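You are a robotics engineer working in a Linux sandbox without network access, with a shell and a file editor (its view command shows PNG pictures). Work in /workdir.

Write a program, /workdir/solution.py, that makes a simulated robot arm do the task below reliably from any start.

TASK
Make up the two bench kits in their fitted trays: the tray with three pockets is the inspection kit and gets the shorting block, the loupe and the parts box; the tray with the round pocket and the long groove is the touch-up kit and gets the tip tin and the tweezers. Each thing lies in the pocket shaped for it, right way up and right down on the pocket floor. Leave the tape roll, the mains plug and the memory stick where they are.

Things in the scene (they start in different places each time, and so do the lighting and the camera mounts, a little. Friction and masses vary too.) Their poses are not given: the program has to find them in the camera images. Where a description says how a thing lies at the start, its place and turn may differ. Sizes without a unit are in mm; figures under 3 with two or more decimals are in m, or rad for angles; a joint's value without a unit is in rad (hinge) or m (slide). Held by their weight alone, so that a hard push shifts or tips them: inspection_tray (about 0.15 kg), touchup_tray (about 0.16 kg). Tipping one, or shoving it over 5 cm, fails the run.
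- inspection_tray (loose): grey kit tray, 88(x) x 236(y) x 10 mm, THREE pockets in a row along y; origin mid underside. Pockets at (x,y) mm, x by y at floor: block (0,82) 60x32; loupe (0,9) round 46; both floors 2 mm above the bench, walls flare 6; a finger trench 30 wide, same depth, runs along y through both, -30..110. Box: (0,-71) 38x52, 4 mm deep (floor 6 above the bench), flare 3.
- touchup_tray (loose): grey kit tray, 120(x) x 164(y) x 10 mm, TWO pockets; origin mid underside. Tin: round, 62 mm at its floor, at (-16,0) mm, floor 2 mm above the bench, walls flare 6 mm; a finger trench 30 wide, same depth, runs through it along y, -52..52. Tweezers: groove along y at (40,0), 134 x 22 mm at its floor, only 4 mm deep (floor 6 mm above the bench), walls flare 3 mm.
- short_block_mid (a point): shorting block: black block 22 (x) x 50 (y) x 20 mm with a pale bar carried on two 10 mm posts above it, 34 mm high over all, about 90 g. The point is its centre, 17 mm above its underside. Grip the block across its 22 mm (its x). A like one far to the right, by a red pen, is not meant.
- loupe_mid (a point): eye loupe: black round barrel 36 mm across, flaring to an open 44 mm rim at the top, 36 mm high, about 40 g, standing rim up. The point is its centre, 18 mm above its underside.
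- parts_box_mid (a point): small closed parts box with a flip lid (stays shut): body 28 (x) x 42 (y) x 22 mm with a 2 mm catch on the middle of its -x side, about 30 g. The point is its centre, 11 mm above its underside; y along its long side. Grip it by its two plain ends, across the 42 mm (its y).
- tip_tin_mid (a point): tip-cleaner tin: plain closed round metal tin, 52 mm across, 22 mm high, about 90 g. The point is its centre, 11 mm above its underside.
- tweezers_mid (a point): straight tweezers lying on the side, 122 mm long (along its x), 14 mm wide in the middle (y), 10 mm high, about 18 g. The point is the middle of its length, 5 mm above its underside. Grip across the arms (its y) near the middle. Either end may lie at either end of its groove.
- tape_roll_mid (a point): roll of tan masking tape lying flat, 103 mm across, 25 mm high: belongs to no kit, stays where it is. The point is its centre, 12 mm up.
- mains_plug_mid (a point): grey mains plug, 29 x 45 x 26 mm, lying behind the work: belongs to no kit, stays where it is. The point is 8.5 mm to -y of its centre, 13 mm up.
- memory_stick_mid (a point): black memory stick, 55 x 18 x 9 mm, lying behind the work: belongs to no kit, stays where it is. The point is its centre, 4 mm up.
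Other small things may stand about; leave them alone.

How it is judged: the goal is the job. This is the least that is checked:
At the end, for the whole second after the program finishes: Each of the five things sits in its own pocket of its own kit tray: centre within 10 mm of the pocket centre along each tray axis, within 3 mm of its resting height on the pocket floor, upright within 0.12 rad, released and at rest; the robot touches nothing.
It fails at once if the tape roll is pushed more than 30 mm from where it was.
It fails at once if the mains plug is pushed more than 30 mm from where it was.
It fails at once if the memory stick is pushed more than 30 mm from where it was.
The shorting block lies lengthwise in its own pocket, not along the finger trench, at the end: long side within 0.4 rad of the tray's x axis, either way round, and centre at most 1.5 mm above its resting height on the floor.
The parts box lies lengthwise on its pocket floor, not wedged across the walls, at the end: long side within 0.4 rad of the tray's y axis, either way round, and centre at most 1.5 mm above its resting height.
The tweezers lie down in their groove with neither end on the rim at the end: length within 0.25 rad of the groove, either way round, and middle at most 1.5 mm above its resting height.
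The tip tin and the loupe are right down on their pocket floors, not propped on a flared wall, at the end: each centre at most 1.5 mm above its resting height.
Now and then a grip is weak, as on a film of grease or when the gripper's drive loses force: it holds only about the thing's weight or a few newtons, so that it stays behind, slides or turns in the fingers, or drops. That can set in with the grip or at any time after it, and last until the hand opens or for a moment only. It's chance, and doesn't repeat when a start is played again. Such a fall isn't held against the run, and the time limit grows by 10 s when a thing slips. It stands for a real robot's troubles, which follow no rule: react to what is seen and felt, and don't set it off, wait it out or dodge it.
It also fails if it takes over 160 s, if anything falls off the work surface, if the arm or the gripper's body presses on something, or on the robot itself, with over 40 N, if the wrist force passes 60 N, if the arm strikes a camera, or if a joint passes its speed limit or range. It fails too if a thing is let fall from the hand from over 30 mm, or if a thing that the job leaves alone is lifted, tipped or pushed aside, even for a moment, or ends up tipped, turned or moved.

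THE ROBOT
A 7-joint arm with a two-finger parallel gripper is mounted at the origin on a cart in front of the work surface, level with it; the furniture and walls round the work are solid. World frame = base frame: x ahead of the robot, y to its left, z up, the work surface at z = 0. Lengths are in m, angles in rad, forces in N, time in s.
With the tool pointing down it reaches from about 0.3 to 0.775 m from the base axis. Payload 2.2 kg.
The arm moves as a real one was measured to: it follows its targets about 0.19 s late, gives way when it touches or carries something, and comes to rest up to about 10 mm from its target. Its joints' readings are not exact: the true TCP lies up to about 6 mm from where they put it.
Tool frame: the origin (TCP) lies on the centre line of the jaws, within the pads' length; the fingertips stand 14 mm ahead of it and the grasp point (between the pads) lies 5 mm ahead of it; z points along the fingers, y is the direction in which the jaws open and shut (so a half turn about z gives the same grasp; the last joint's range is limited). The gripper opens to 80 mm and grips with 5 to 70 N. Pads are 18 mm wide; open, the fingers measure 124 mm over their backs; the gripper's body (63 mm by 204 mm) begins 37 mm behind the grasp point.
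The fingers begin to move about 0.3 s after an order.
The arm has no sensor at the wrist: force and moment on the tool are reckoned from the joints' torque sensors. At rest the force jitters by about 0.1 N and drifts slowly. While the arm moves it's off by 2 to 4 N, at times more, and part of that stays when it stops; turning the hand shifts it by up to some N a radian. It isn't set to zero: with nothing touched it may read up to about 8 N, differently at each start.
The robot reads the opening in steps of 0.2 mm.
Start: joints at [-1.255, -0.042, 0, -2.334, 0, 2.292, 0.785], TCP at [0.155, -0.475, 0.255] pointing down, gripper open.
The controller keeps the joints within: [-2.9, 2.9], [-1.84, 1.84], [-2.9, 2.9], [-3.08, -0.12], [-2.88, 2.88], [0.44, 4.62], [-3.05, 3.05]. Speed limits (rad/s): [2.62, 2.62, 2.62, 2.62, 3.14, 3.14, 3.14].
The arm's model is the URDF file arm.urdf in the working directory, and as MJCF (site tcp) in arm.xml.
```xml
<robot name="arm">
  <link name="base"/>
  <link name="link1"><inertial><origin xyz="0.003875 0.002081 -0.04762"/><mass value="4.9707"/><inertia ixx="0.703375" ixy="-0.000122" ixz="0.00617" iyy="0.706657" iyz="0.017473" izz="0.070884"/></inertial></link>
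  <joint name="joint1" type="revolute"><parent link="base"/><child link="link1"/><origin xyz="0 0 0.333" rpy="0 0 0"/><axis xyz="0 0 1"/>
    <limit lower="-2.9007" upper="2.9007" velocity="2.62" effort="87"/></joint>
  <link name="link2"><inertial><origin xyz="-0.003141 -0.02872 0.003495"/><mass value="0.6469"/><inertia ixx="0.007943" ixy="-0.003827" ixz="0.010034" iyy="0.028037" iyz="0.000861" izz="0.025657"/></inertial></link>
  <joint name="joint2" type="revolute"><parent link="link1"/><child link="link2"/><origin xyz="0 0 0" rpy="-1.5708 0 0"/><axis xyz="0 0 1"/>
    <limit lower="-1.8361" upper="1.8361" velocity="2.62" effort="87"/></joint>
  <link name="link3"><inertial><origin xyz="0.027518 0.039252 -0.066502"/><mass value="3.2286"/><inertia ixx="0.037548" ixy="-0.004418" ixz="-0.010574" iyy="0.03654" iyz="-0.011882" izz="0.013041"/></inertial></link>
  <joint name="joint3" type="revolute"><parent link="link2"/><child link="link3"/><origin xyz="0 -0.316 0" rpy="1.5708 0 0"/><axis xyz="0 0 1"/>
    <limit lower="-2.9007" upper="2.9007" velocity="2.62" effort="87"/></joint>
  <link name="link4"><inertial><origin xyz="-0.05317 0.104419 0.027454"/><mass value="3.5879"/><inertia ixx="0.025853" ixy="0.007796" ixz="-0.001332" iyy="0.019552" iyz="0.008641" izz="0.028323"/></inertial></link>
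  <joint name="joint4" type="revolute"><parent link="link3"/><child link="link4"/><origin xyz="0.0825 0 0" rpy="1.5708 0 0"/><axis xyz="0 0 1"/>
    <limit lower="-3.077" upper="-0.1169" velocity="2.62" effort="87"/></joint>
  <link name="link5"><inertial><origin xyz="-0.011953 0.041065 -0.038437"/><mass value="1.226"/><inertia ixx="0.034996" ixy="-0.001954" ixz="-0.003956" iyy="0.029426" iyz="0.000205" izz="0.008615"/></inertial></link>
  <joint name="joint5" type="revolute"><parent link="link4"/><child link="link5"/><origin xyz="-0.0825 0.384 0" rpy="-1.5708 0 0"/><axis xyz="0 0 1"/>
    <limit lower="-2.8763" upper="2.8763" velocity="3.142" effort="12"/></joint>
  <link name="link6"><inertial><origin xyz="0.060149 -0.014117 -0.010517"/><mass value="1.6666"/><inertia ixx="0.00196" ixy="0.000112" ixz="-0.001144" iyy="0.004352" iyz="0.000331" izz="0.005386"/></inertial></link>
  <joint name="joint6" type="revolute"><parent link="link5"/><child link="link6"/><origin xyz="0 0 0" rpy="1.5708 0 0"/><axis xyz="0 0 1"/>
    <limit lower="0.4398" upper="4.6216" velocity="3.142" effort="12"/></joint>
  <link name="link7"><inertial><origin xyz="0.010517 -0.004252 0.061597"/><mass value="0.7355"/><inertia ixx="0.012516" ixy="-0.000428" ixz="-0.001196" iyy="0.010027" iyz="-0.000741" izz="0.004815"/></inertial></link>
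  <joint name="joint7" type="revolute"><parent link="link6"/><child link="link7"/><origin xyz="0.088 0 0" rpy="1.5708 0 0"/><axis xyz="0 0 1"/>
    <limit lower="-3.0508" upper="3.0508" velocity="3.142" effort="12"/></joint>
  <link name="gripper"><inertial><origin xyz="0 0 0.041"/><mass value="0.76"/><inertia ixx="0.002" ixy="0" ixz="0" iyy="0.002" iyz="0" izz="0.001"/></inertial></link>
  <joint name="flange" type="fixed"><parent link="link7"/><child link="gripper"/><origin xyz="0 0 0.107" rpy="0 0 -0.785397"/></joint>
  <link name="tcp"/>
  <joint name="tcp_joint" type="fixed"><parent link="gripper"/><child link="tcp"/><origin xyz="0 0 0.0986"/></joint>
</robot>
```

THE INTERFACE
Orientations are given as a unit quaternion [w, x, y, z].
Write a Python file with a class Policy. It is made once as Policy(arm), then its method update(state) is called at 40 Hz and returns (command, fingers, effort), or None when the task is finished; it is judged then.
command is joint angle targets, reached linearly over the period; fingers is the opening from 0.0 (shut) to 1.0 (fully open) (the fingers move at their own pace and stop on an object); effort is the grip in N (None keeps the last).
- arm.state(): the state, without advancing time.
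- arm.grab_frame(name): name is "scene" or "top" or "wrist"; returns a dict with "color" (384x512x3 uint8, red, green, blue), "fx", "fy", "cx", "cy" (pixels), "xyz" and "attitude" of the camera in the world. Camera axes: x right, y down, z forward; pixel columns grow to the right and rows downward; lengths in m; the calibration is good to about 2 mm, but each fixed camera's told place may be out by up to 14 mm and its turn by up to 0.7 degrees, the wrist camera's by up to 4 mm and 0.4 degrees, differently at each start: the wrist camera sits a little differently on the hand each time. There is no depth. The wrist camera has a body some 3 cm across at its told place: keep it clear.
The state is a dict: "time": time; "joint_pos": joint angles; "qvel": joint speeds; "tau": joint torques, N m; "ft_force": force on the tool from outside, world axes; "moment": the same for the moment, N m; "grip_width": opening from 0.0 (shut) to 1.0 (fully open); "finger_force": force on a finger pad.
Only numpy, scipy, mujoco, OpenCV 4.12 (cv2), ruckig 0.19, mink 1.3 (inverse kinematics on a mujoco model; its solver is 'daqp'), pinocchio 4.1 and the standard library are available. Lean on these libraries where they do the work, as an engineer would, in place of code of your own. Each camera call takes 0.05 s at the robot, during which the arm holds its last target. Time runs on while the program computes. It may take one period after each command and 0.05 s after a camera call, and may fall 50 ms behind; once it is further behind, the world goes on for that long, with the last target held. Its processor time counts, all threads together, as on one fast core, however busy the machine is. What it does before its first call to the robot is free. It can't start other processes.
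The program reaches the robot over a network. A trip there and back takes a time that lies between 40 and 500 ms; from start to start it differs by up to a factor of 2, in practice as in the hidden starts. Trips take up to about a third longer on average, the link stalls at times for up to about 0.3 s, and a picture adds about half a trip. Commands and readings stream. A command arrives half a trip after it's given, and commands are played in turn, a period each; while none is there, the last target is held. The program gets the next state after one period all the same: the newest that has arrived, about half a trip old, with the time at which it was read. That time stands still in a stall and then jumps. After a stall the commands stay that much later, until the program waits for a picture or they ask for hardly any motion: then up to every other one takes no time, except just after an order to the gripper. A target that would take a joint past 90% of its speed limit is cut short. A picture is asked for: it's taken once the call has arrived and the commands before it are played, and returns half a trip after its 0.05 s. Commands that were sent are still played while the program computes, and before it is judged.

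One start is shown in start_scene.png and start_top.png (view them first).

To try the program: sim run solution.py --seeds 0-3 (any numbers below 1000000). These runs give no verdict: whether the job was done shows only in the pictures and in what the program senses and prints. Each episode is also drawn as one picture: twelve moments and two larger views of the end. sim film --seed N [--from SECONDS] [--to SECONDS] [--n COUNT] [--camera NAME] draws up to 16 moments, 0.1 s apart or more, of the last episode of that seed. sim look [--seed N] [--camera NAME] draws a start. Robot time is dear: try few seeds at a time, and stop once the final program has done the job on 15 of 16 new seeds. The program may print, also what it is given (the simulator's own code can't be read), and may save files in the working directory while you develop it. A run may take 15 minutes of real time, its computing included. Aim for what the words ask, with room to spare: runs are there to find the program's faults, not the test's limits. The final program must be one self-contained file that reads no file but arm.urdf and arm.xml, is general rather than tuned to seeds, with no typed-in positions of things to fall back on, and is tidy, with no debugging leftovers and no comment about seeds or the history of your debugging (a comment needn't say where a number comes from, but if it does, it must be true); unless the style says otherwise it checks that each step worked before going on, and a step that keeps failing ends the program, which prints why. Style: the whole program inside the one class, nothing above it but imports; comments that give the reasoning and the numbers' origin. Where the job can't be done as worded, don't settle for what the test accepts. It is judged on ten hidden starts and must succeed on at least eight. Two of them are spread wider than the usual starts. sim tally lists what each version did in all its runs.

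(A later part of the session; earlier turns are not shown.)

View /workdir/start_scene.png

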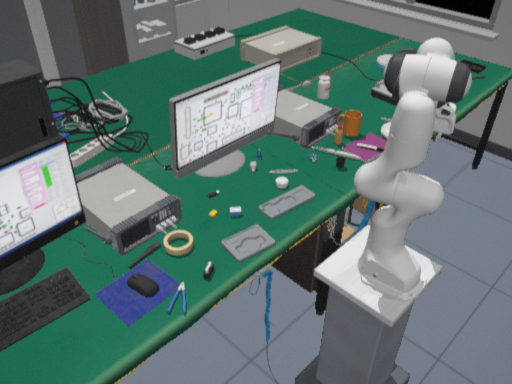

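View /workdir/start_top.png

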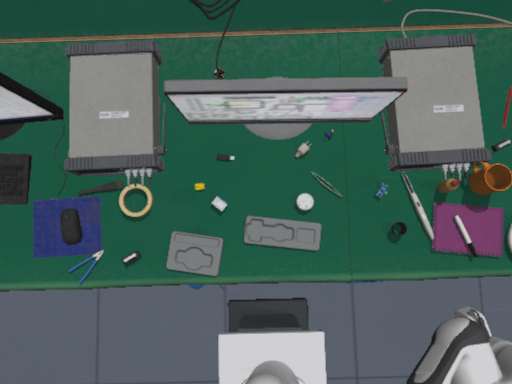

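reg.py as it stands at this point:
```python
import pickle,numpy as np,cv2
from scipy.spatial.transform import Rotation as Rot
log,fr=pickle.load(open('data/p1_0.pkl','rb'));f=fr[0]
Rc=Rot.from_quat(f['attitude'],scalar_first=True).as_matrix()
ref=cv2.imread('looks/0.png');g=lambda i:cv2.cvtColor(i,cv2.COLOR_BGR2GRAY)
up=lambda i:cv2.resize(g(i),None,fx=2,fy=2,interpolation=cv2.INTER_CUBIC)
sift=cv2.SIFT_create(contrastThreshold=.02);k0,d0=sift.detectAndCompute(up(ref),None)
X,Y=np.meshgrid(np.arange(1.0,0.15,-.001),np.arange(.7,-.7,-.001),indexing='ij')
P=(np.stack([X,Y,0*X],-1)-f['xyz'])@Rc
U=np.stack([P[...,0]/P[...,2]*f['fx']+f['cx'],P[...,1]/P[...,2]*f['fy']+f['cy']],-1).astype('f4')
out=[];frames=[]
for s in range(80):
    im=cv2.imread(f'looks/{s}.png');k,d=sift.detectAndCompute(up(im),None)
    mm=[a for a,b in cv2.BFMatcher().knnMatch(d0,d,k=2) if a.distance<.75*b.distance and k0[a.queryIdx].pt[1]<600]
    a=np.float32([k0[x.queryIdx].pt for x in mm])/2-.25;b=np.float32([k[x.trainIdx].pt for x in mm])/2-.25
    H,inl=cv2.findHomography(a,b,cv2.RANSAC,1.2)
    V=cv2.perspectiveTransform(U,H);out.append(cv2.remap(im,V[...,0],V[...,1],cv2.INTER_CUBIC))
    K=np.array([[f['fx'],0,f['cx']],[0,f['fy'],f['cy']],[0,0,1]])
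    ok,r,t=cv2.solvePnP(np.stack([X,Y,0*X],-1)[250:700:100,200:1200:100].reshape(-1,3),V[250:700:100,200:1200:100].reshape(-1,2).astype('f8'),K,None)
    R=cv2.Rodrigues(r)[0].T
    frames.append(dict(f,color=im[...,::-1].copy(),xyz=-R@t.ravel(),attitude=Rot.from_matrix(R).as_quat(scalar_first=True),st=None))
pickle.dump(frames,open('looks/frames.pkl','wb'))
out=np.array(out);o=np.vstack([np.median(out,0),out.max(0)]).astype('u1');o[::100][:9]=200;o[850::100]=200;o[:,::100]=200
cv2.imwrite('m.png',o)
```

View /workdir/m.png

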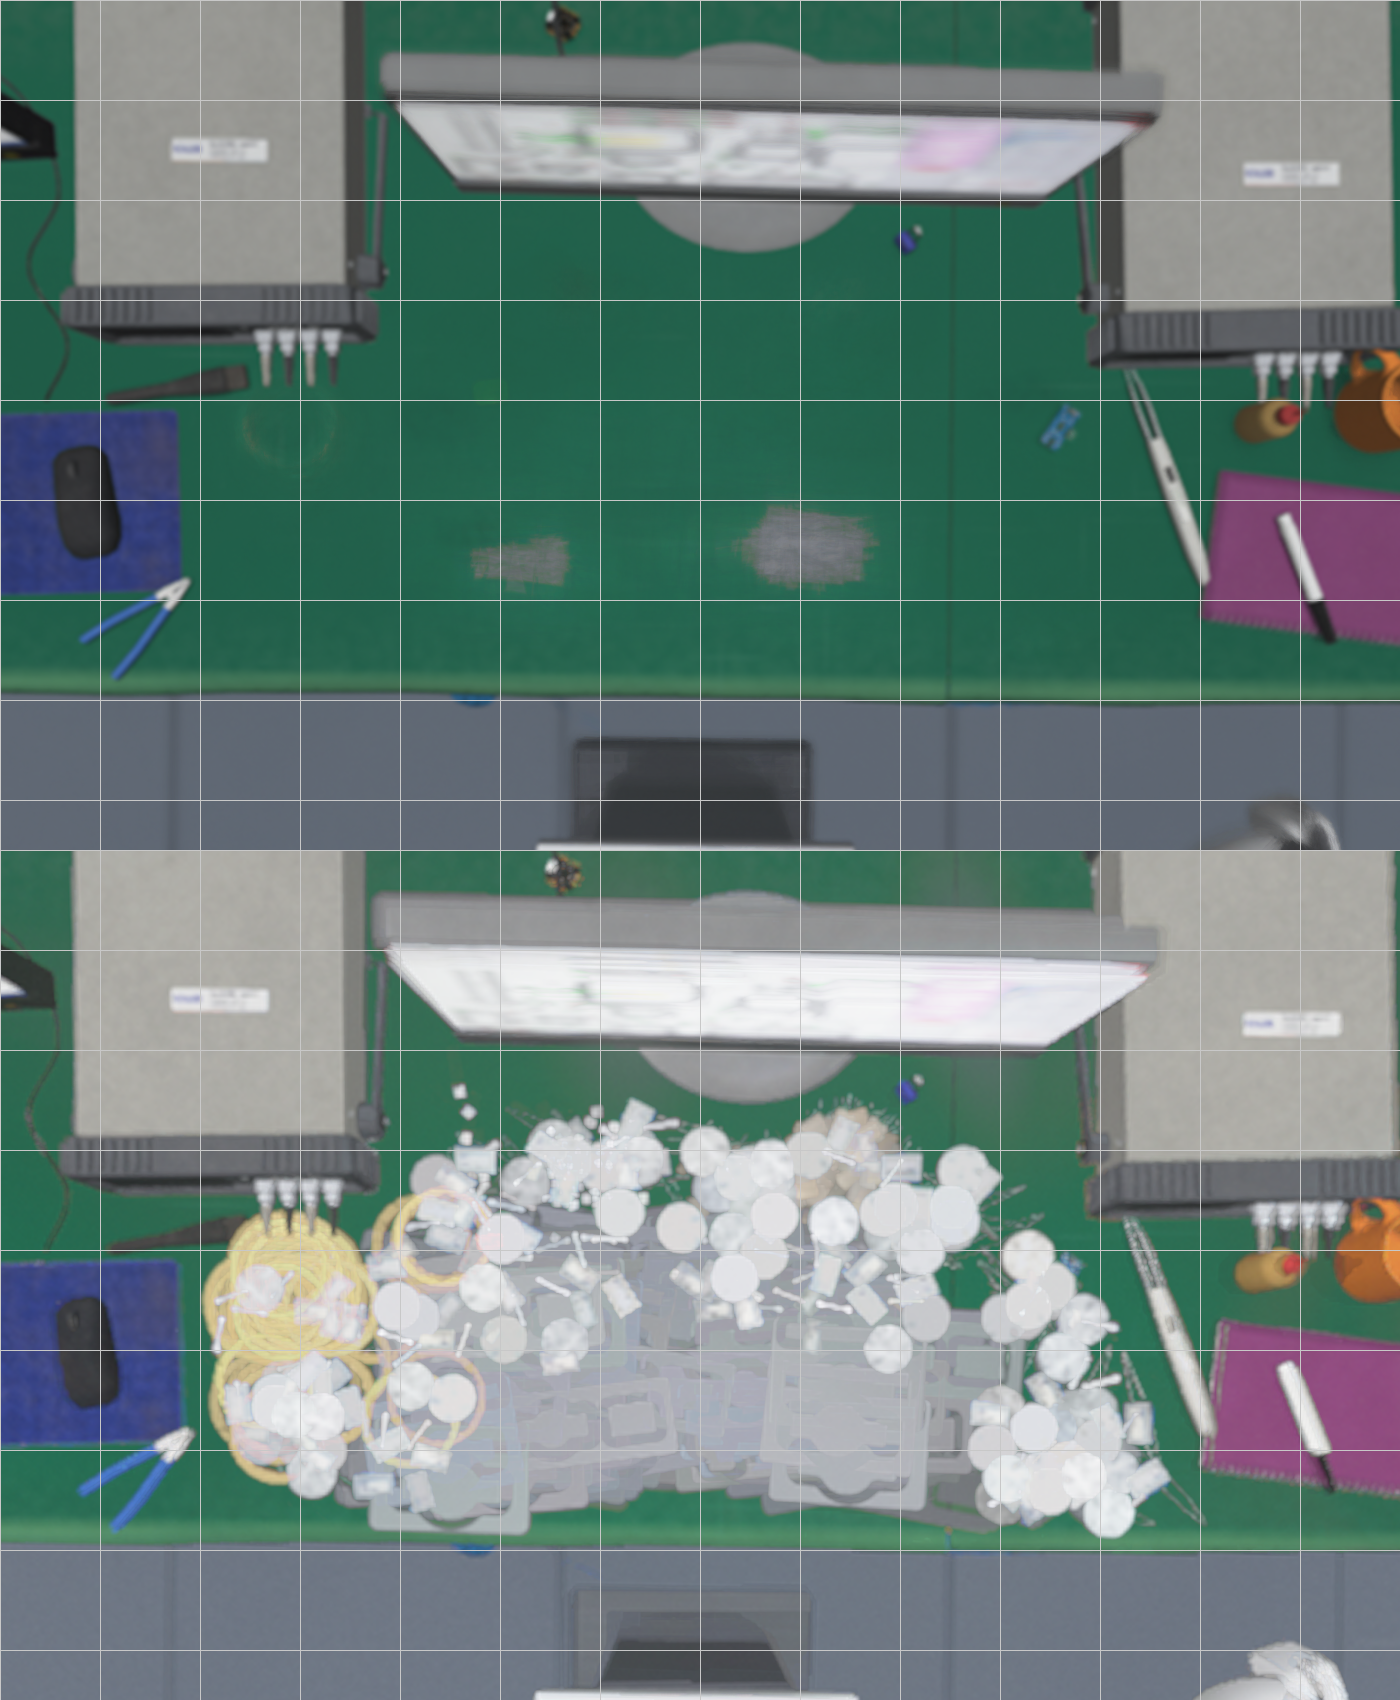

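```bash
cd /workdir; cat > armsim.py <<'E'
import numpy as np,mujoco
class Arm:
    def __init__(s,q0,f,b,ks=1.,kd=1.,back=.0986):
        s.m=mujoco.MjModel.from_xml_path('arm.xml');s.m.opt.timestep=.0025;s.m.opt.integrator=3;s.m.dof_frictionloss[:]=f;s.m.opt.gravity[:]=0
        s.m.dof_solimp[:,:2]=.99,.999
        s.m.dof_damping[:]=np.array([4,6,5,5,3,2,1.])*kd
        s.d=mujoco.MjData(s.m);s.d.qpos[:]=q0;s.b=b;s.c=q0.copy();s.ks=ks;s.kd=kd;s.J=np.zeros((6,7));s.back=back
    def step(s,c):
        m,d=s.m,s.d;mujoco.mj_forward(m,d);J=s.J
        mujoco.mj_jac(m,d,J[:3],J[3:],d.site_xpos[0]-s.back*d.site_xmat[0].reshape(3,3)[:,2],m.site_bodyid[0])
        K=(J.T*[750,750,750,15,15,15])@J+np.diag([40,30,50,25,35,25,10.]);D=(J.T*[37,37,37,2,2,2])@J*s.kd
        for k in range(10):
            d.qfrc_applied[:]=s.ks*K@(s.c+(c-s.c)*(k+1)/10-d.qpos)-D@d.qvel-s.b+d.qfrc_bias;mujoco.mj_step(m,d)
        s.c=c.copy();return d.qpos.copy()
E
cat > an4.py <<'E'
import pickle,numpy as np
from armsim import Arm
from scipy.optimize import least_squares
np.set_printoptions(precision=3,suppress=True,linewidth=200)
log,fr=pickle.load(open('data/p1_0.pkl','rb'))
t=np.array([l[0]['time'] for l in log]);q=np.array([l[0]['joint_pos'] for l in log]);c=np.array([l[1] for l in log])[:1650]
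v=np.array([l[0]['qvel'] for l in log])
w=np.where(abs(v).max(1)<.05,1,.1)
def res(x,D,back):
    a=Arm(q[0],x[:7],x[7:14],1,x[14],back);o=np.array([a.step(k) for k in c]);return ((o-q[D:1650+D])*w[D:1650+D,None]).ravel()*1e3
x0=np.r_[.5,1.3,.6,1.3,.5,.7,.35,.3,.4,0.1,-.9,0.01,-.1,0.01,1]
from multiprocessing import Pool
def go(a):
    r=least_squares(res,x0,args=a,diff_step=None,x_scale=1,loss='soft_l1',max_nfev=12,jac=lambda x,*a:(lambda r0:np.array([(res(x+.03*e,*a)-r0)/.03 for e in np.eye(15)]).T)(res(x,*a)))
    return a,r.cost,r.x,np.sqrt((r.fun.reshape(-1,7)**2).mean(0))
for r in Pool(4).map(go,[(7,.0986),(9,.0986),(7,0),(9,0)]):print(*r)
E
time OMP_NUM_THREADS=1 python an4.py
```

```text
(7, 0.0986) 6935.359830357072 [ 0.387  1.391  0.439  0.962  0.821  0.77   0.289  0.081  0.356 -0.118 -0.856 -0.    -0.042  0.022  1.289] [1.859 1.682 1.191 1.268 0.592 1.741 2.664]
(9, 0.0986) 5770.992206356521 [ 0.503  1.68   0.515  0.909  0.578  0.797  0.323  0.056  0.408 -0.094 -0.824 -0.008 -0.025  0.008  1.096] [1.386 1.637 1.316 1.109 0.556 1.656 2.094]
(7, 0) 8252.240327887092 [ 0.432  1.643  0.485  0.396  1.013  0.841  0.295  0.001  0.393 -0.175 -0.733  0.003 -0.056  0.019  1.231] [1.876 1.41  1.199 2.063 0.775 2.504 2.67 ]
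(9, 0) 6991.578637761066 [ 0.501  1.825  0.527  0.359  1.884  0.86   0.312 -0.014  0.516 -0.153 -0.787 -0.    -0.076  0.011  1.12 ] [1.34  1.266 1.261 1.927 0.741 2.482 2.161]

real	1m10.644s
user	3m47.100s
sys	0m0.234s
```

```bash
cd /workdir; cat > top.py <<'E'
import pickle,numpy as np,cv2,time
from scipy.spatial.transform import Rotation
def project(f,P):
    R=Rotation.from_quat(f['attitude'],scalar_first=True).as_matrix();p=(P-f['xyz'])@R
    return p[...,:2]/p[...,2:]*[f['fx'],f['fy']]+[f['cx'],f['cy']]
S=.002;X0,Y0=.26,-.56
def plan(f,z):
    X,Y=np.meshgrid(np.arange(X0,.80,S),np.arange(Y0,.56,S),indexing='ij')
    uv=project(f,np.dstack([X,Y,0*X+z])).astype('f4')
    rgb=cv2.remap(f['color'],uv[...,0],uv[...,1],cv2.INTER_LINEAR).astype('f4')
    r,g,b=cv2.split(rgb);mat=np.median(rgb.reshape(-1,3),0)
    green=(g-np.maximum(r,.5*(r+b)))/(g+5)
    solid=np.clip(1.25-1.5*green/np.median(green),0,1)
    light=np.clip((rgb.min(2)-mat[0])/(1.5*mat[1]),0,1)
    tint=np.clip(3*(r-b)/(r+b+20)*solid,-1,1)
    return np.dstack([solid,light,tint]),rgb
fr=pickle.load(open('looks/frames.pkl','rb'))
if __name__=='__main__':
  o=[]
  for s in (0,11,20,23,25):
    F,rgb=plan(fr[s],.02);F=F.copy();F[...,2]=F[...,2]/2+.5
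    o.append(np.hstack([rgb[::-1,::-1,::-1]]+[np.repeat(F[::-1,::-1,k:k+1]*255,3,2) for k in range(3)]))
  cv2.imwrite('m.png',np.vstack(o))
E
python top.py
```

View /workdir/m.png

```text
[ WARN:0@0.819] global loadsave.cpp:1063 imwrite_ Unsupported depth image for selected encoder is fallbacked to CV_8U.
```

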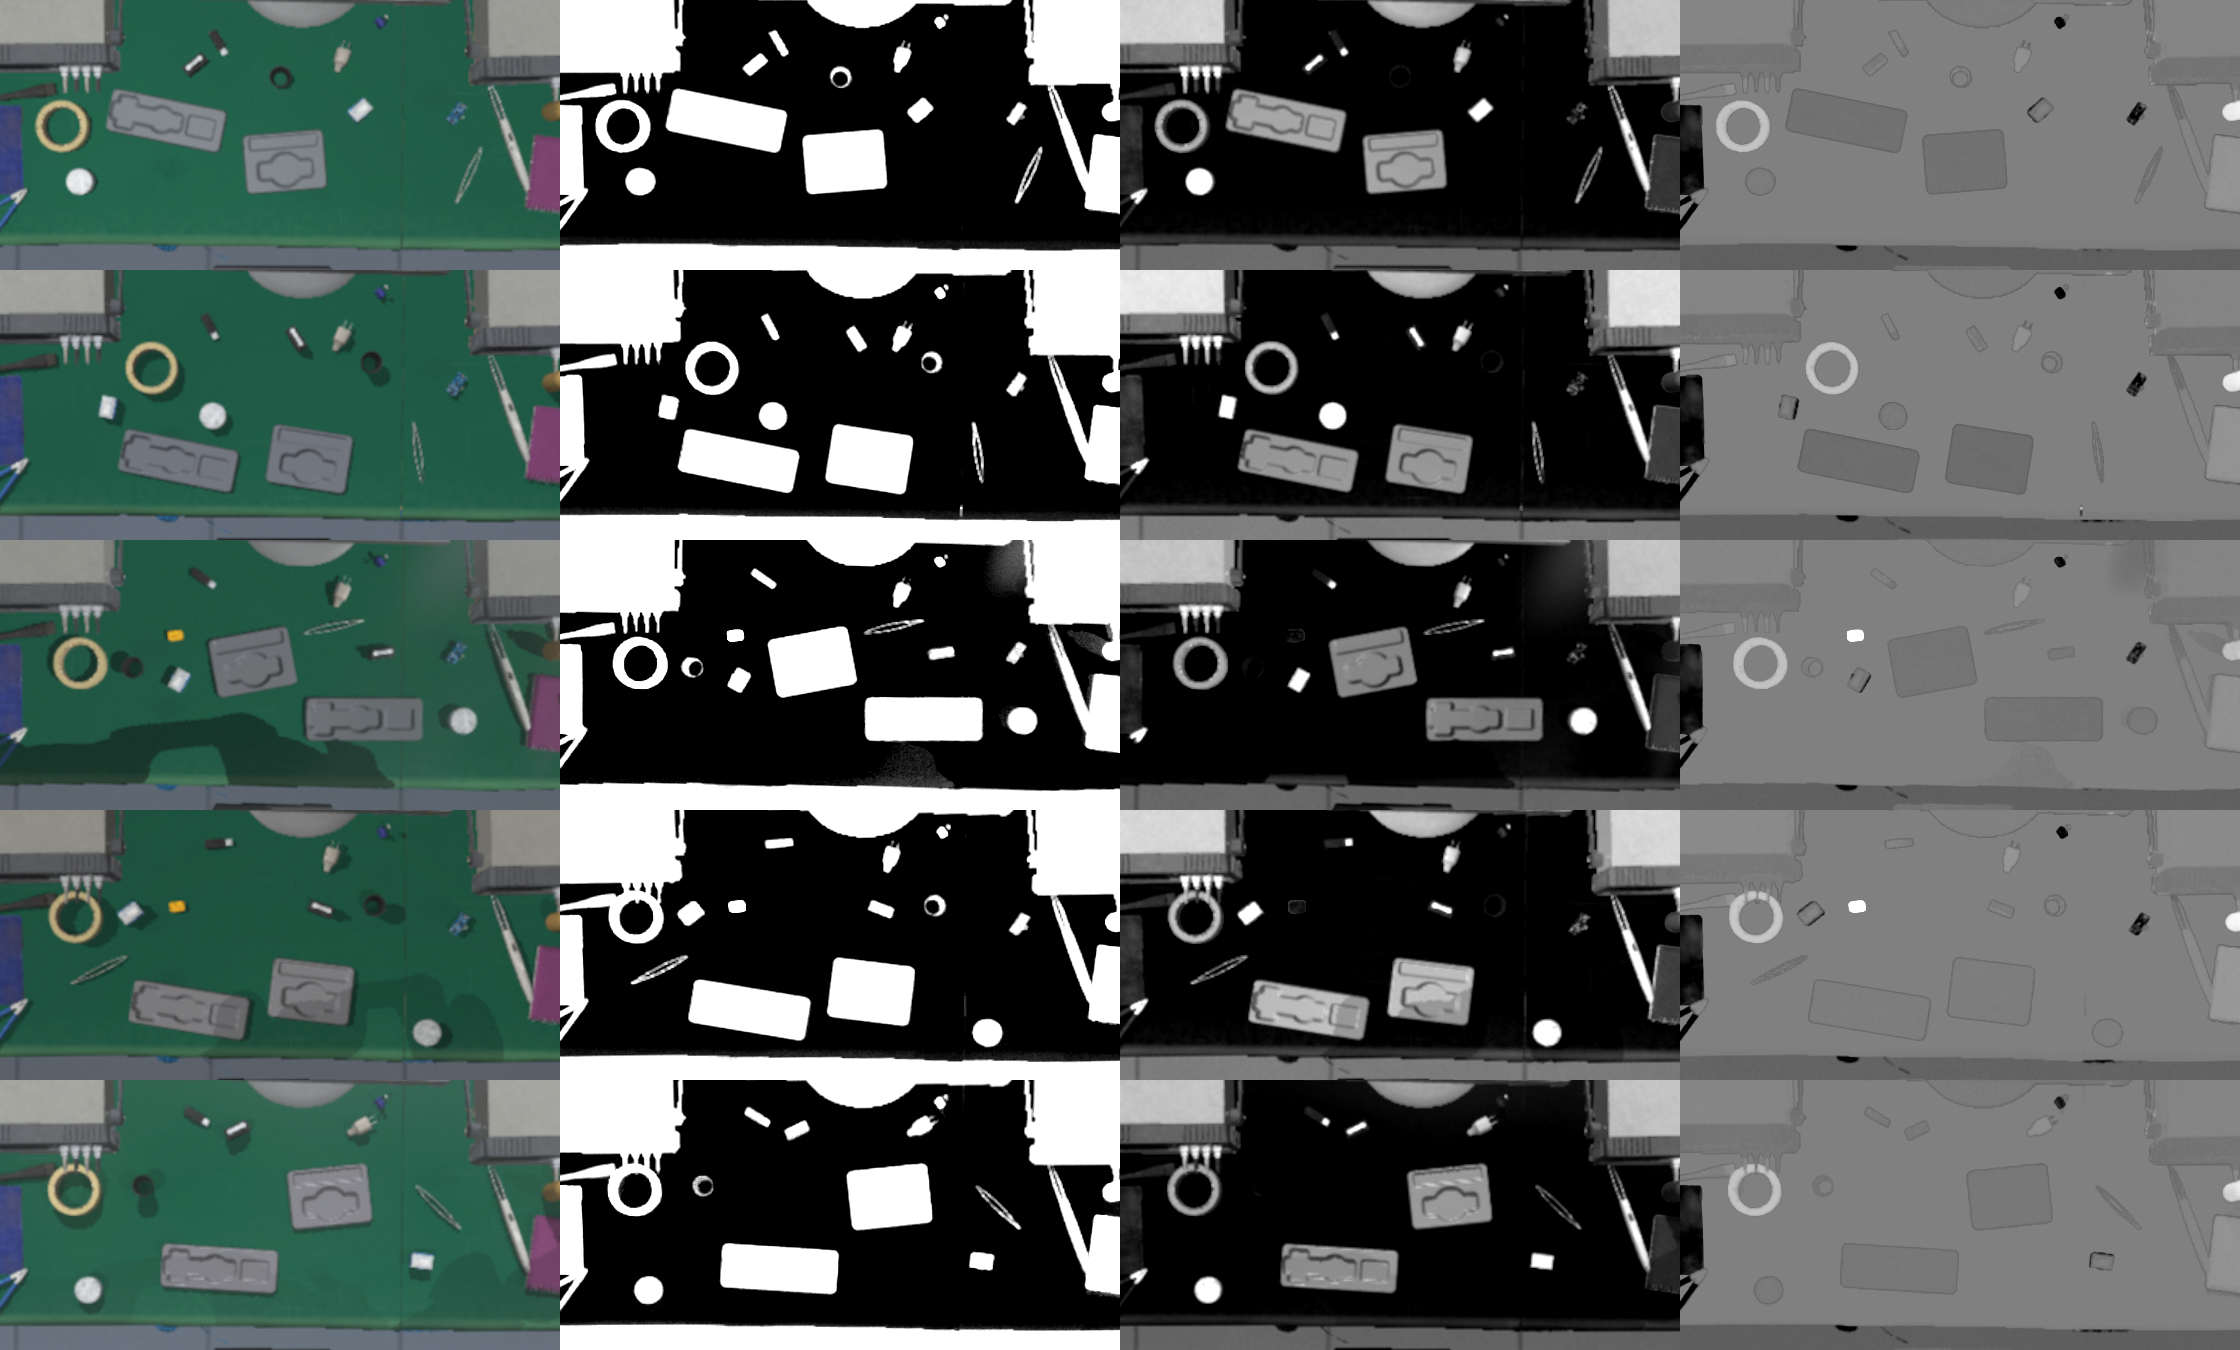

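```bash
cd /workdir; sed -i 's/S=.002/S=.003/' top.py; cat > top2.py <<'E'
from top import *
cv2.setNumThreads(1)
def shape(name,x,y):
    rect=lambda a,b:(abs(x)<a/2)&(abs(y)<b/2); r=np.hypot(x,y)
    lens=lambda w,l:abs(y)<w/2*(1-(2*x/l)**2)
    if name=='inspection':s=rect(88,236);return s,.55*s
    if name=='touchup':s=rect(120,164);return s,.55*s
    if name=='block':return rect(25,53),.8*rect(9,42)
    if name=='loupe':return (r<24)*np.where(r<14,.5,1),0*r
    if name=='box':return rect(33,46),1.*rect(28,42)
    if name=='tin':return r<28,1.*(r<26)
    if name=='tweezers':s=lens(17,130);return .75*s,.3*s
def find(F,name):
    half={'inspection':140,'touchup':115,'tweezers':75}.get(name,42);n=int(half/3);g=np.arange(-3*n-1,3*n+2.)
    X,Y=np.meshgrid(g,g,indexing='ij');best=(9,)
    sq=(F**2).sum(2);ch=cv2.split(F)
    for a in np.arange(0,np.pi,np.pi/{'loupe':1,'tin':1,'block':12,'box':12}.get(name,30)):
        s,l=(cv2.resize(np.float32(v),(2*n+1,)*2,interpolation=cv2.INTER_AREA) for v in shape(name,X*np.cos(a)+Y*np.sin(a),Y*np.cos(a)-X*np.sin(a)))
        w=cv2.dilate(np.float32(s>0),cv2.getStructuringElement(cv2.MORPH_ELLIPSE,(5,5)))
        k=lambda im,t:cv2.filter2D(im,-1,t)
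        e=(s*s+l*l).sum();c=(k(sq,w)-2*k(ch[0],s)-2*k(ch[1],l)+e)/e
        c[:10]=9
        i=np.unravel_index(c.argmin(),c.shape)
        if c[i]<best[0]:best=(c[i],i,a,c)
    c=best[3].copy();cv2.circle(c,(int(best[1][1]),int(best[1][0])),n,9,-1)
    return best[0],c.min(),X0+S*best[1][0],Y0+S*best[1][1],best[2]
if __name__=='__main__':
  names=['inspection','touchup','block','loupe','box','tin','tweezers'];R=[];o=[]
  for s,f in enumerate(fr):
    t=time.process_time();F,rgb=plan(f,.02);r=[find(F,n) for n in names];R.append(r)
    im=np.ascontiguousarray(rgb[::-1,::-1,::-1]).astype('u1')
    for n,k in zip('ITKLBNZ',r):cv2.putText(im,n,(int(im.shape[1]-(k[3]-Y0)/S)+4,int(im.shape[0]-(k[2]-X0)/S)),0,.5,(0,0,255),2)
    cv2.putText(im,str(s),(3,175),0,.5,(0,255,255),1);o.append(im)
  print(time.process_time()-t);R=np.array(R);np.set_printoptions(precision=3,suppress=True,linewidth=200);np.save('looks/R.npy',R)
  for i,n in enumerate(names):print(n,'cost',R[:,i,0].mean(),R[:,i,0].max(),'second min',R[:,i,1].min(),'gap',(R[:,i,1]-R[:,i,0]).min(),(R[:,i,1]-R[:,i,0]).argmin(),'x',np.sort(R[:,i,2])[[0,-5,-3,-2,-1]],'y',R[:,i,3].min(),R[:,i,3].max())
  print(np.sort(((R[:,:2,4]+1.57)%np.pi-1.57).ravel()))
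  cv2.imwrite('m.png',np.vstack([np.hstack(o[5*r:5*r+5]) for r in range(8,16)]))
E
python top2.py
```

View /workdir/m.png

```text
6.490603444000044
inspection cost 0.05868964919354767 0.09922238439321518 second min 0.17949889600276947 gap 0.10925757884979248 3 x [0.377 0.569 0.578 0.593 0.596] y -0.23000000000000004 0.25
touchup cost 0.0486381852068007 0.08603954315185547 second min 0.18643324077129364 gap 0.12473463267087936 51 x [0.377 0.578 0.584 0.587 0.587] y -0.14600000000000002 0.253
block cost 0.1914128962904215 0.26201924681663513 second min 0.2429763823747635 gap 0.052956461906433105 40 x [0.335 0.692 0.704 0.719 0.797] y -0.41900000000000004 0.47499999999999987
loupe cost 0.4229304611682892 0.7049934267997742 second min 0.5547278523445129 gap 0.014851689338684082 71 x [0.347 0.695 0.701 0.701 0.71 ] y -0.43400000000000005 0.46899999999999986
box cost 0.10392385688610375 0.1816493719816208 second min 0.2069602608680725 gap 0.06540215015411377 74 x [0.35  0.695 0.707 0.71  0.722] y -0.43700000000000006 0.45399999999999996
tin cost 0.04015515798237175 0.06965718418359756 second min 0.3030051290988922 gap 0.2503523789346218 23 x [0.341 0.686 0.692 0.695 0.701] y -0.40700000000000003 0.43299999999999994
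tweezers cost 0.4129467997699976 0.526412844657898 second min 0.5350847244262695 gap 0.06889688968658447 49 x [0.344 0.797 0.797 0.797 0.797] y -0.4580000000000001 0.4179999999999999
[-0.209 -0.209 -0.209 -0.209 -0.209 -0.209 -0.209 -0.209 -0.209 -0.209 -0.209 -0.209 -0.209 -0.209 -0.209 -0.209 -0.209 -0.209 -0.209 -0.209 -0.209 -0.209 -0.209 -0.209 -0.209 -0.209 -0.209 -0.209
 -0.209 -0.209 -0.209 -0.105 -0.105 -0.105 -0.105 -0.105 -0.105 -0.105 -0.105 -0.105 -0.105 -0.105 -0.105 -0.105 -0.105 -0.105 -0.105 -0.105 -0.105 -0.105 -0.105 -0.105 -0.105 -0.105 -0.105 -0.105
 -0.105 -0.105 -0.105 -0.105 -0.105 -0.105 -0.105 -0.105 -0.105 -0.105 -0.105 -0.105 -0.105 -0.105 -0.105 -0.105 -0.105 -0.105  0.     0.     0.     0.     0.     0.     0.     0.     0.     0.
  0.     0.     0.     0.     0.     0.     0.     0.     0.     0.     0.     0.     0.     0.     0.     0.     0.     0.     0.     0.     0.     0.105  0.105  0.105  0.105  0.105  0.105  0.105
  0.105  0.105  0.105  0.105  0.105  0.105  0.105  0.105  0.105  0.105  0.105  0.105  0.105  0.105  0.105  0.105  0.105  0.105  0.105  0.105  0.105  0.105  0.105  0.105  0.105  0.105  0.105  0.105
  0.105  0.105  0.105  0.209  0.209  0.209  0.209  0.209  0.209  0.209  0.209  0.209  0.209  0.209  0.209  0.209  0.209  0.209  0.209  0.209]
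```

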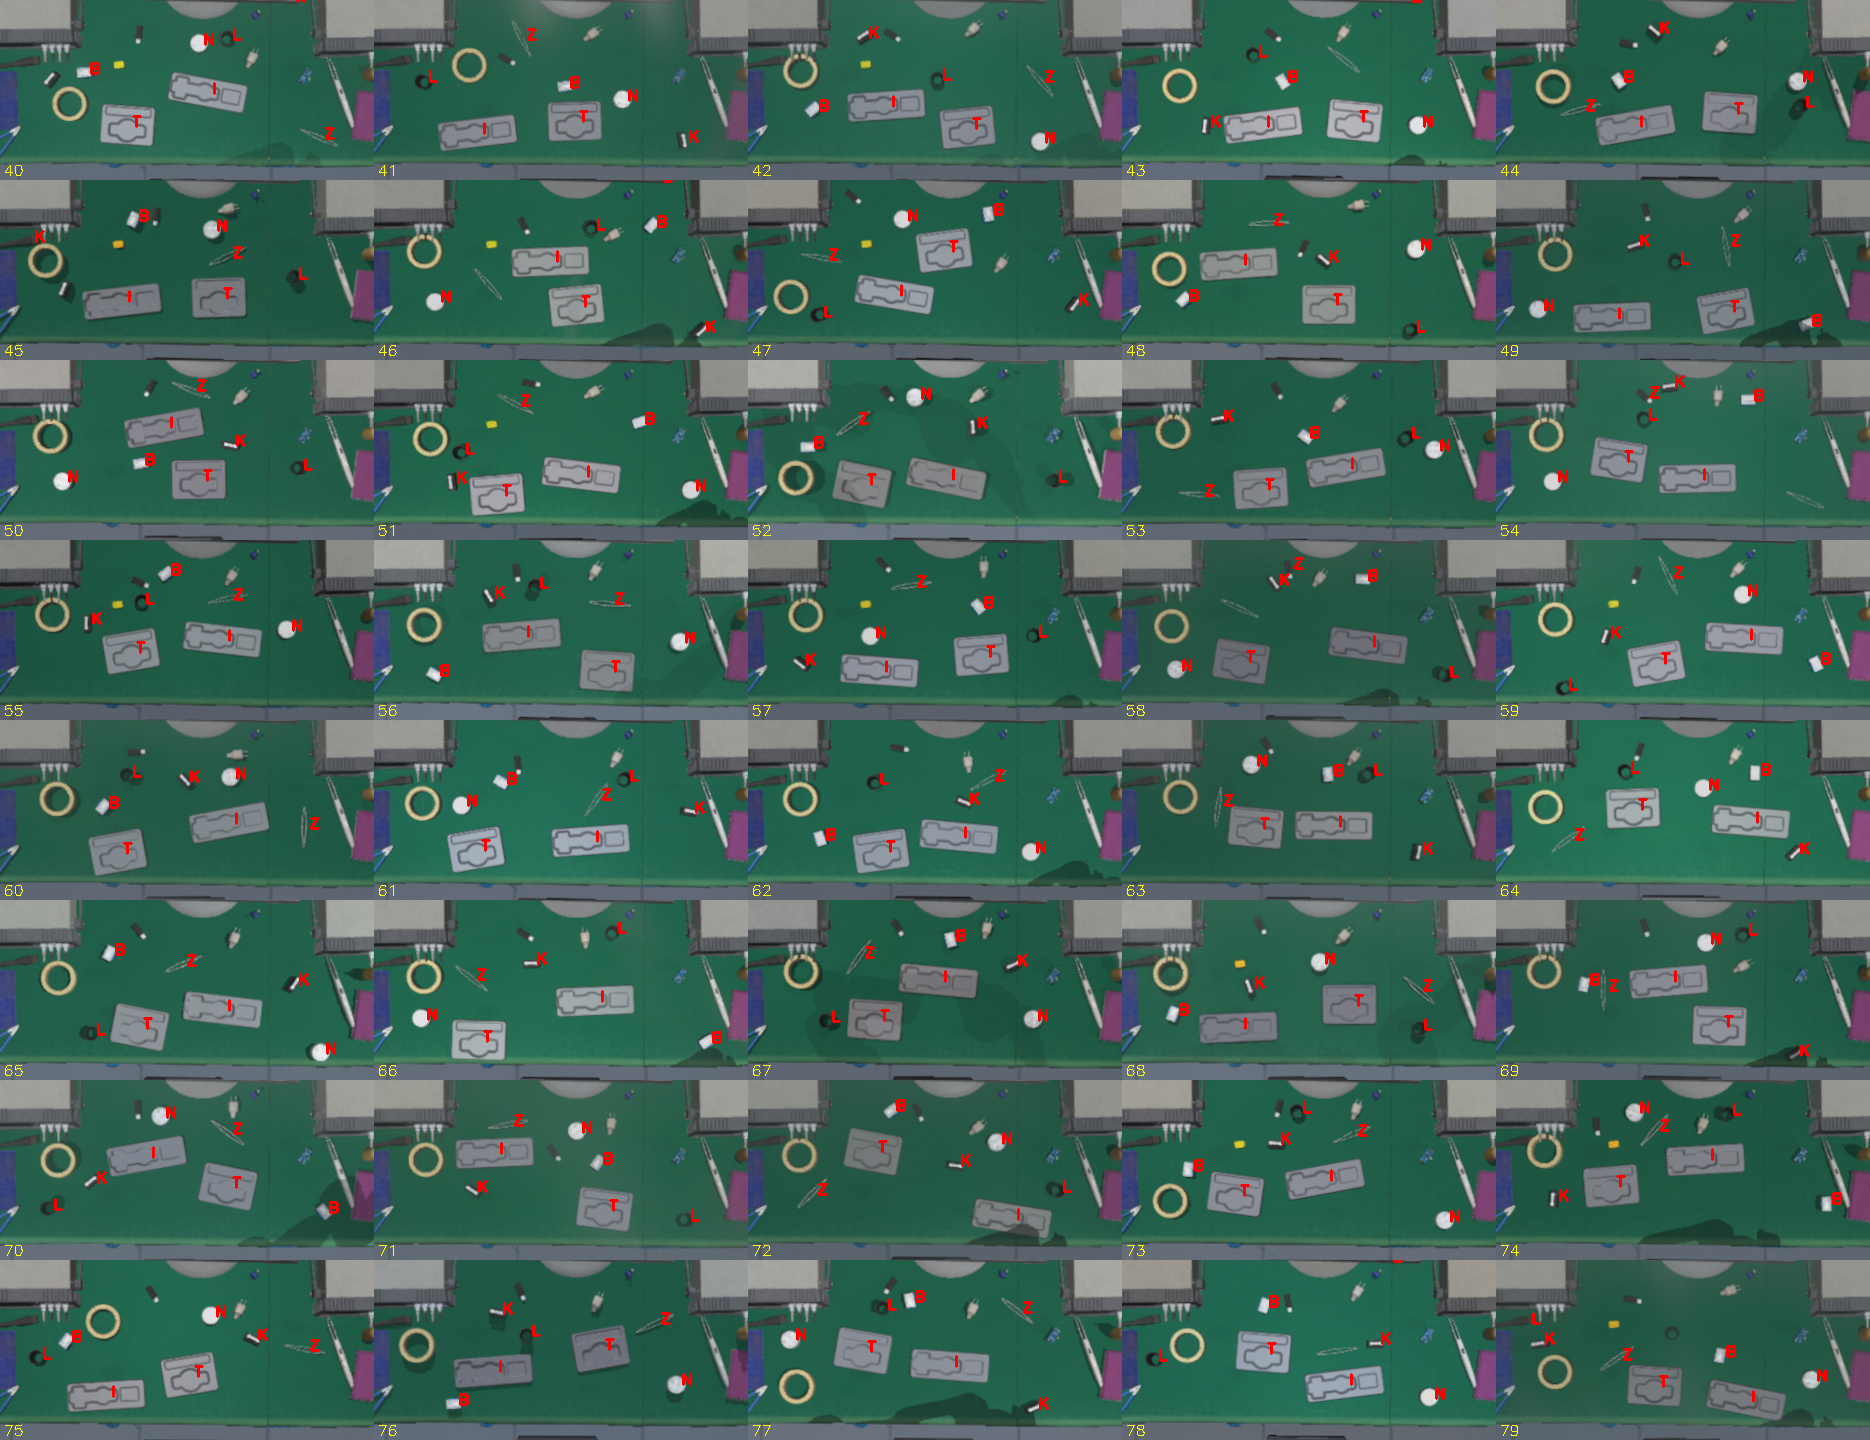

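```bash
cd /workdir; cat > t3.py <<'E'
from top import *
R=np.load('looks/R.npy');Fs=[plan(f,.02)[0] for f in fr];rows=[]
for i in range(2,7):
    ps=[]
    for s in range(80):
        c,_,x,y,a=R[s,i];g=np.arange(-75,76,1.)/1000;U,V=np.meshgrid(g,g,indexing='ij')
        ps.append(cv2.remap(Fs[s],((y+U*np.sin(a)+V*np.cos(a)-Y0)/S).astype('f4'),((x+U*np.cos(a)-V*np.sin(a)-X0)/S).astype('f4'),1))
    med=np.median(ps,0);np.set_printoptions(precision=2,suppress=True,linewidth=200)
    print(i);print(med[75,75:110:3].T);print(med[75:145:3,75].T)
    rows.append(np.hstack([med]+[ps[k] for k in (40,43,45,46,54,58,71,78,79,1,2)]))
o=np.vstack(rows);cv2.imwrite('m.png',(np.vstack([o[...,0],o[...,1]])*255).astype('u1'))
E
python t3.py
```

View /workdir/m.png

```text
2
[[ 1.    1.    1.    1.    1.    1.    1.    1.    0.84  0.18  0.    0.  ]
 [ 0.99  0.94  0.95  0.96  0.98  0.89  0.62  0.26  0.1   0.01  0.    0.  ]
 [-0.05 -0.05 -0.05 -0.04 -0.04 -0.05 -0.04 -0.05 -0.1  -0.05  0.    0.  ]]
[[ 1.    1.    1.    0.88  0.23  0.    0.    0.    0.    0.    0.    0.    0.    0.    0.    0.    0.    0.    0.    0.    0.    0.    0.    0.  ]
 [ 0.99  0.84  0.34  0.12  0.01  0.    0.    0.    0.    0.    0.    0.    0.    0.    0.    0.    0.    0.    0.    0.    0.    0.    0.    0.  ]
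 [-0.05 -0.04 -0.04 -0.08 -0.07  0.    0.    0.    0.    0.    0.    0.    0.    0.    0.    0.    0.    0.    0.    0.    0.    0.    0.    0.  ]]
3
[[ 0.    0.    0.    0.    0.    0.42  0.79  0.46  0.    0.    0.    0.  ]
 [ 0.    0.    0.    0.    0.    0.    0.    0.    0.    0.    0.    0.  ]
 [ 0.    0.    0.    0.    0.   -0.07 -0.11 -0.12  0.    0.    0.    0.  ]]
[[ 0.    0.    0.    0.    0.24  0.86  1.    0.56  0.    0.    0.    0.    0.    0.    0.    0.    0.    0.    0.    0.    0.    0.    0.    0.  ]
 [ 0.    0.    0.    0.    0.    0.    0.    0.03  0.02  0.    0.    0.    0.    0.    0.    0.    0.    0.    0.    0.    0.    0.    0.    0.  ]
 [ 0.    0.    0.    0.   -0.08 -0.1  -0.07 -0.12  0.    0.    0.    0.    0.    0.    0.    0.    0.    0.    0.    0.    0.    0.    0.    0.  ]]
4
[[ 1.    1.    1.    1.    1.    1.    1.    0.99  0.3   0.    0.    0.  ]
 [ 1.    1.    1.    1.    1.    1.    0.95  0.61  0.11  0.    0.    0.  ]
 [-0.01 -0.02 -0.02 -0.03 -0.03 -0.05 -0.09 -0.18 -0.13 -0.    0.    0.  ]]
[[ 1.    1.    1.    1.    1.    0.95  0.41  0.    0.    0.    0.    0.    0.    0.    0.    0.    0.    0.    0.    0.    0.    0.    0.    0.  ]
 [ 1.    1.    1.    1.    0.86  0.46  0.1   0.    0.    0.    0.    0.    0.    0.    0.    0.    0.    0.    0.    0.    0.    0.    0.    0.  ]
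 [-0.01 -0.02 -0.03 -0.06 -0.15 -0.37 -0.27 -0.    0.    0.    0.    0.    0.    0.    0.    0.    0.    0.    0.    0.    0.    0.    0.    0.  ]]
5
[[ 1.    1.    1.    1.    1.    1.    1.    1.    1.    0.95  0.02  0.  ]
 [ 1.    1.    1.    1.    1.    1.    1.    1.    0.93  0.46  0.03  0.  ]
 [-0.03 -0.03 -0.03 -0.03 -0.03 -0.03 -0.03 -0.04 -0.05 -0.13 -0.02  0.  ]]
[[ 1.    1.    1.    1.    1.    1.    1.    1.    1.    0.78  0.    0.    0.    0.    0.    0.    0.    0.    0.    0.    0.    0.    0.    0.  ]
 [ 1.    1.    1.    1.    1.    1.    1.    1.    0.97  0.49  0.05  0.    0.    0.    0.    0.    0.    0.    0.    0.    0.    0.    0.    0.  ]
 [-0.03 -0.03 -0.03 -0.03 -0.03 -0.03 -0.03 -0.03 -0.06 -0.16  0.    0.    0.    0.    0.    0.    0.    0.    0.    0.    0.    0.    0.    0.  ]]
6
[[ 0.    0.36  0.61  0.21  0.    0.    0.    0.    0.    0.    0.    0.  ]
 [ 0.01  0.18  0.3   0.12  0.    0.    0.    0.    0.    0.    0.    0.  ]
 [ 0.   -0.1  -0.14 -0.08  0.    0.    0.    0.    0.    0.    0.    0.  ]]
[[ 0.    0.05  0.04  0.04  0.05  0.05  0.1   0.13  0.17  0.22  0.25  0.38  0.45  0.54  0.61  0.65  0.7   0.72  0.68  0.66  0.54  0.17  0.    0.  ]
 [ 0.01  0.05  0.04  0.05  0.06  0.07  0.08  0.1   0.1   0.13  0.16  0.22  0.26  0.29  0.31  0.33  0.37  0.37  0.36  0.35  0.27  0.11  0.01  0.  ]
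 [ 0.   -0.02 -0.02 -0.02 -0.03 -0.02 -0.04 -0.04 -0.05 -0.07 -0.09 -0.1  -0.12 -0.13 -0.14 -0.14 -0.14 -0.14 -0.14 -0.12 -0.11 -0.04  0.    0.  ]]
```

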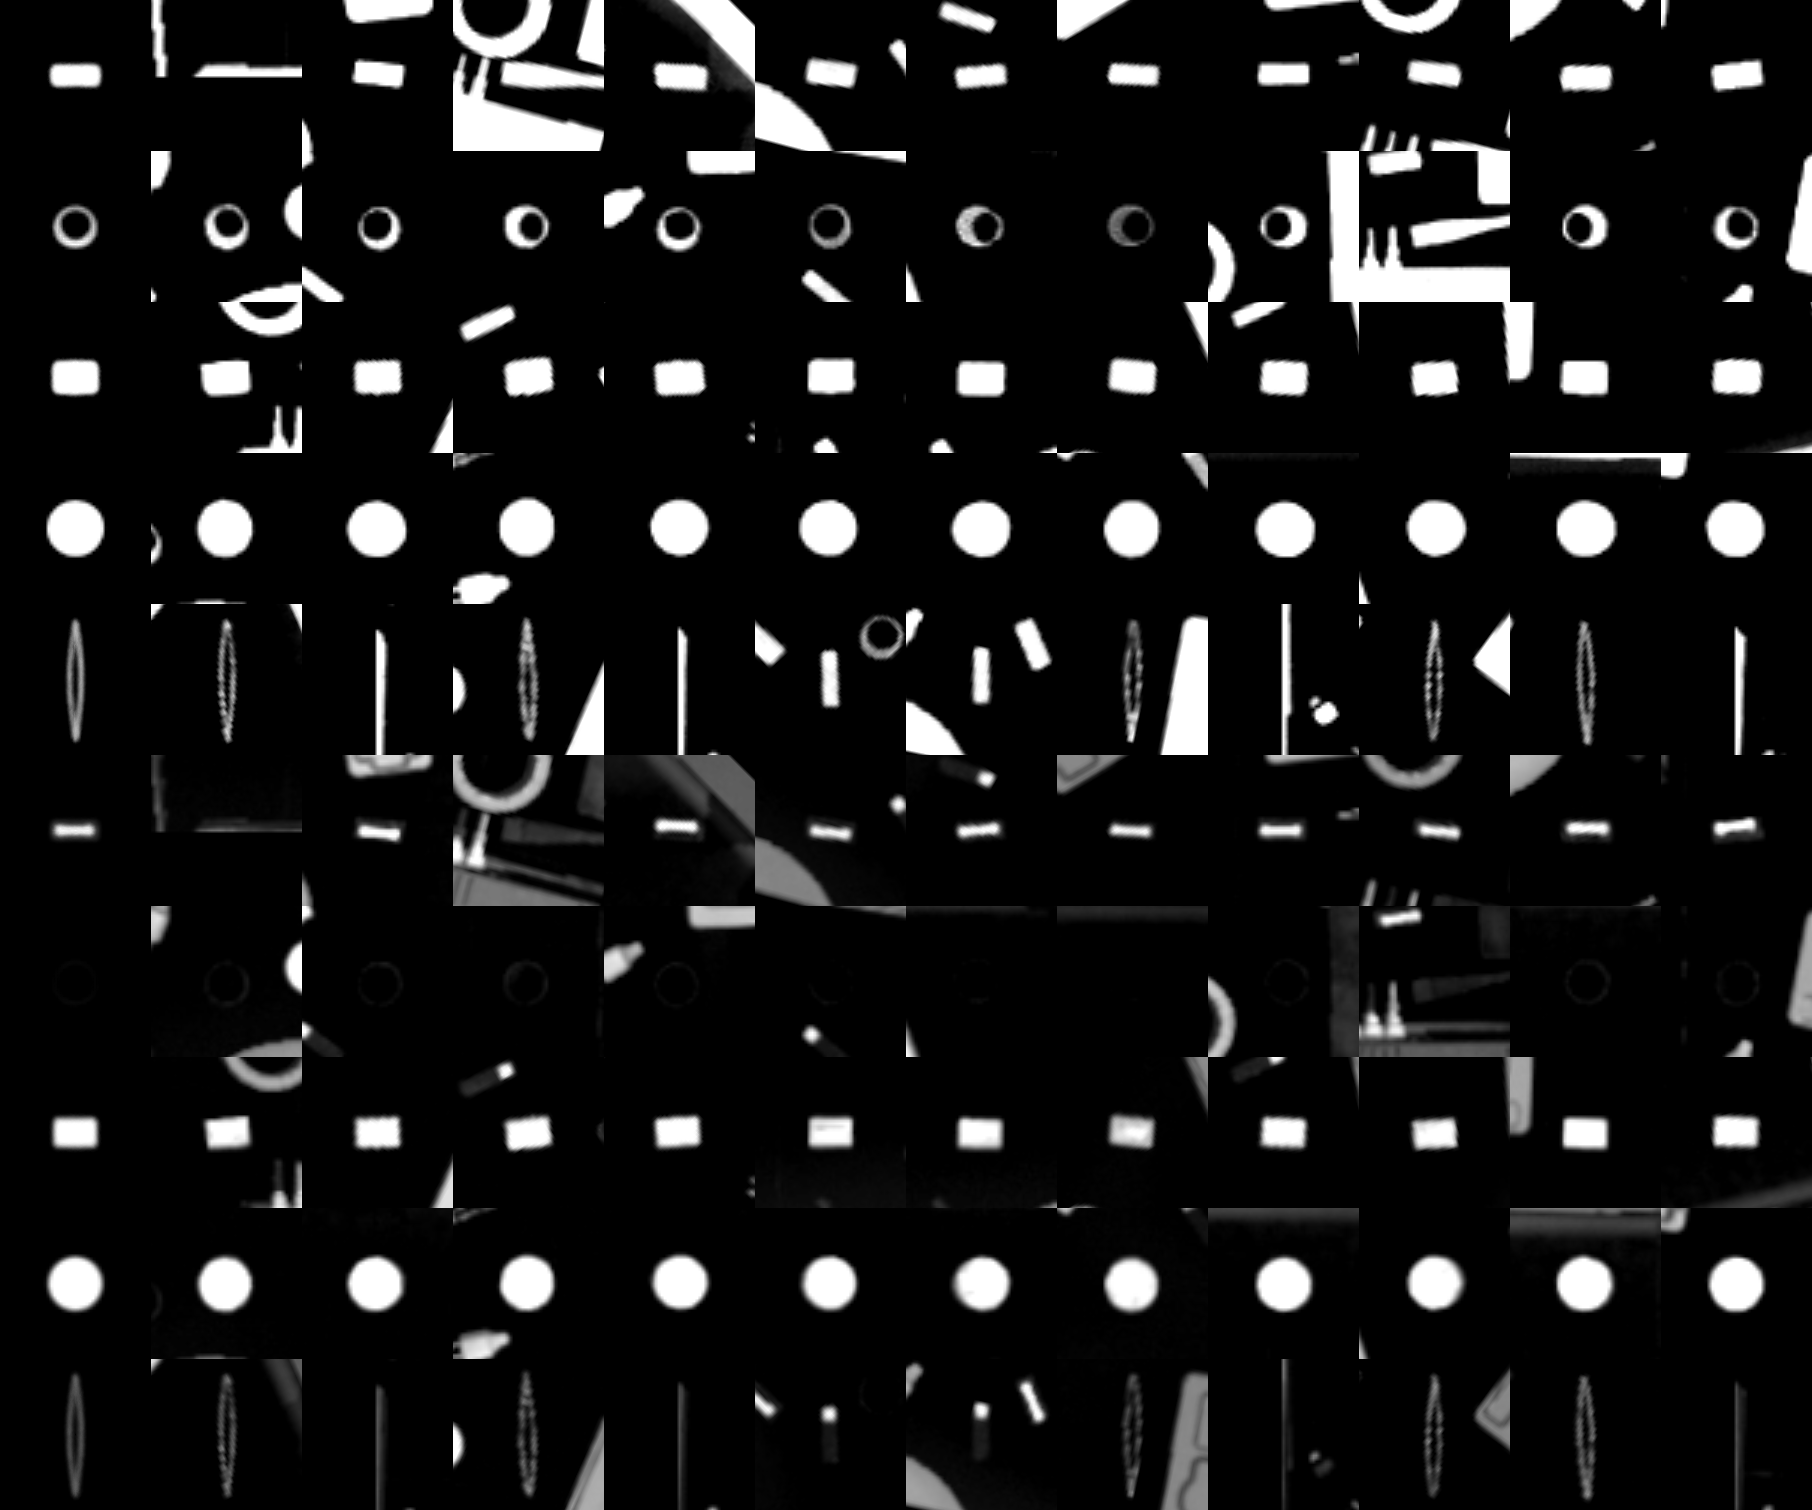

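```bash
cd /workdir; sed -i 's/solid=np.clip(1.25-1.5\*green\/np.median(green),0,1)/solid=np.clip(1.7-2*green\/np.median(green),0,1)/' top.py
sed -i "s/return (r<24)\*np.where(r<14,.5,1),0\*r/return (r<23)*np.where(r<14,.15,.9),0*r/; s/s=lens(17,130);return .75\*s,.3\*s/s=lens(18,128)*np.where(lens(7,90),.2,1);return .75*s,.3*s/; s/c\[:10\]=9/c[:10]=c[-12:]=9/; s/.8\*rect(9,42)/.9*rect(10,40)/; s/(5,5)))/(7,7)))/" top2.py; python top2.py | head -8;  python t3.py >/dev/null
```

```text
6.579418885999985
inspection cost 0.06029328980948776 0.10098282992839813 second min 0.24479684233665466 gap 0.1658048927783966 66 x [0.377 0.569 0.578 0.593 0.596] y -0.23000000000000004 0.25
touchup cost 0.04978581902105361 0.08840126544237137 second min 0.23781166970729828 gap 0.17232460528612137 66 x [0.38  0.578 0.584 0.587 0.587] y -0.14600000000000002 0.253
block cost 0.17150470577180385 0.29466885328292847 second min 0.30847784876823425 gap 0.0907478928565979 3 x [0.335 0.689 0.701 0.704 0.719] y -0.41900000000000004 0.46899999999999986
loupe cost 0.3395932219922543 0.6453428268432617 second min 0.701290488243103 gap 0.24959099292755127 79 x [0.347 0.695 0.701 0.701 0.71 ] y -0.43400000000000005 0.46599999999999997
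box cost 0.1280596478842199 0.2233484834432602 second min 0.2187984585762024 gap 0.053287386894226074 74 x [0.35  0.695 0.707 0.71  0.722] y -0.43700000000000006 0.45399999999999996
tin cost 0.05096668361220509 0.08985213935375214 second min 0.30091455578804016 gap 0.23054812103509903 23 x [0.341 0.686 0.692 0.695 0.701] y -0.40700000000000003 0.43299999999999994
tweezers cost 0.462742355838418 0.7241306304931641 second min 0.7519654631614685 gap 0.2468087077140808 60 x [0.344 0.695 0.701 0.707 0.71 ] y -0.4580000000000001 0.42099999999999993
```

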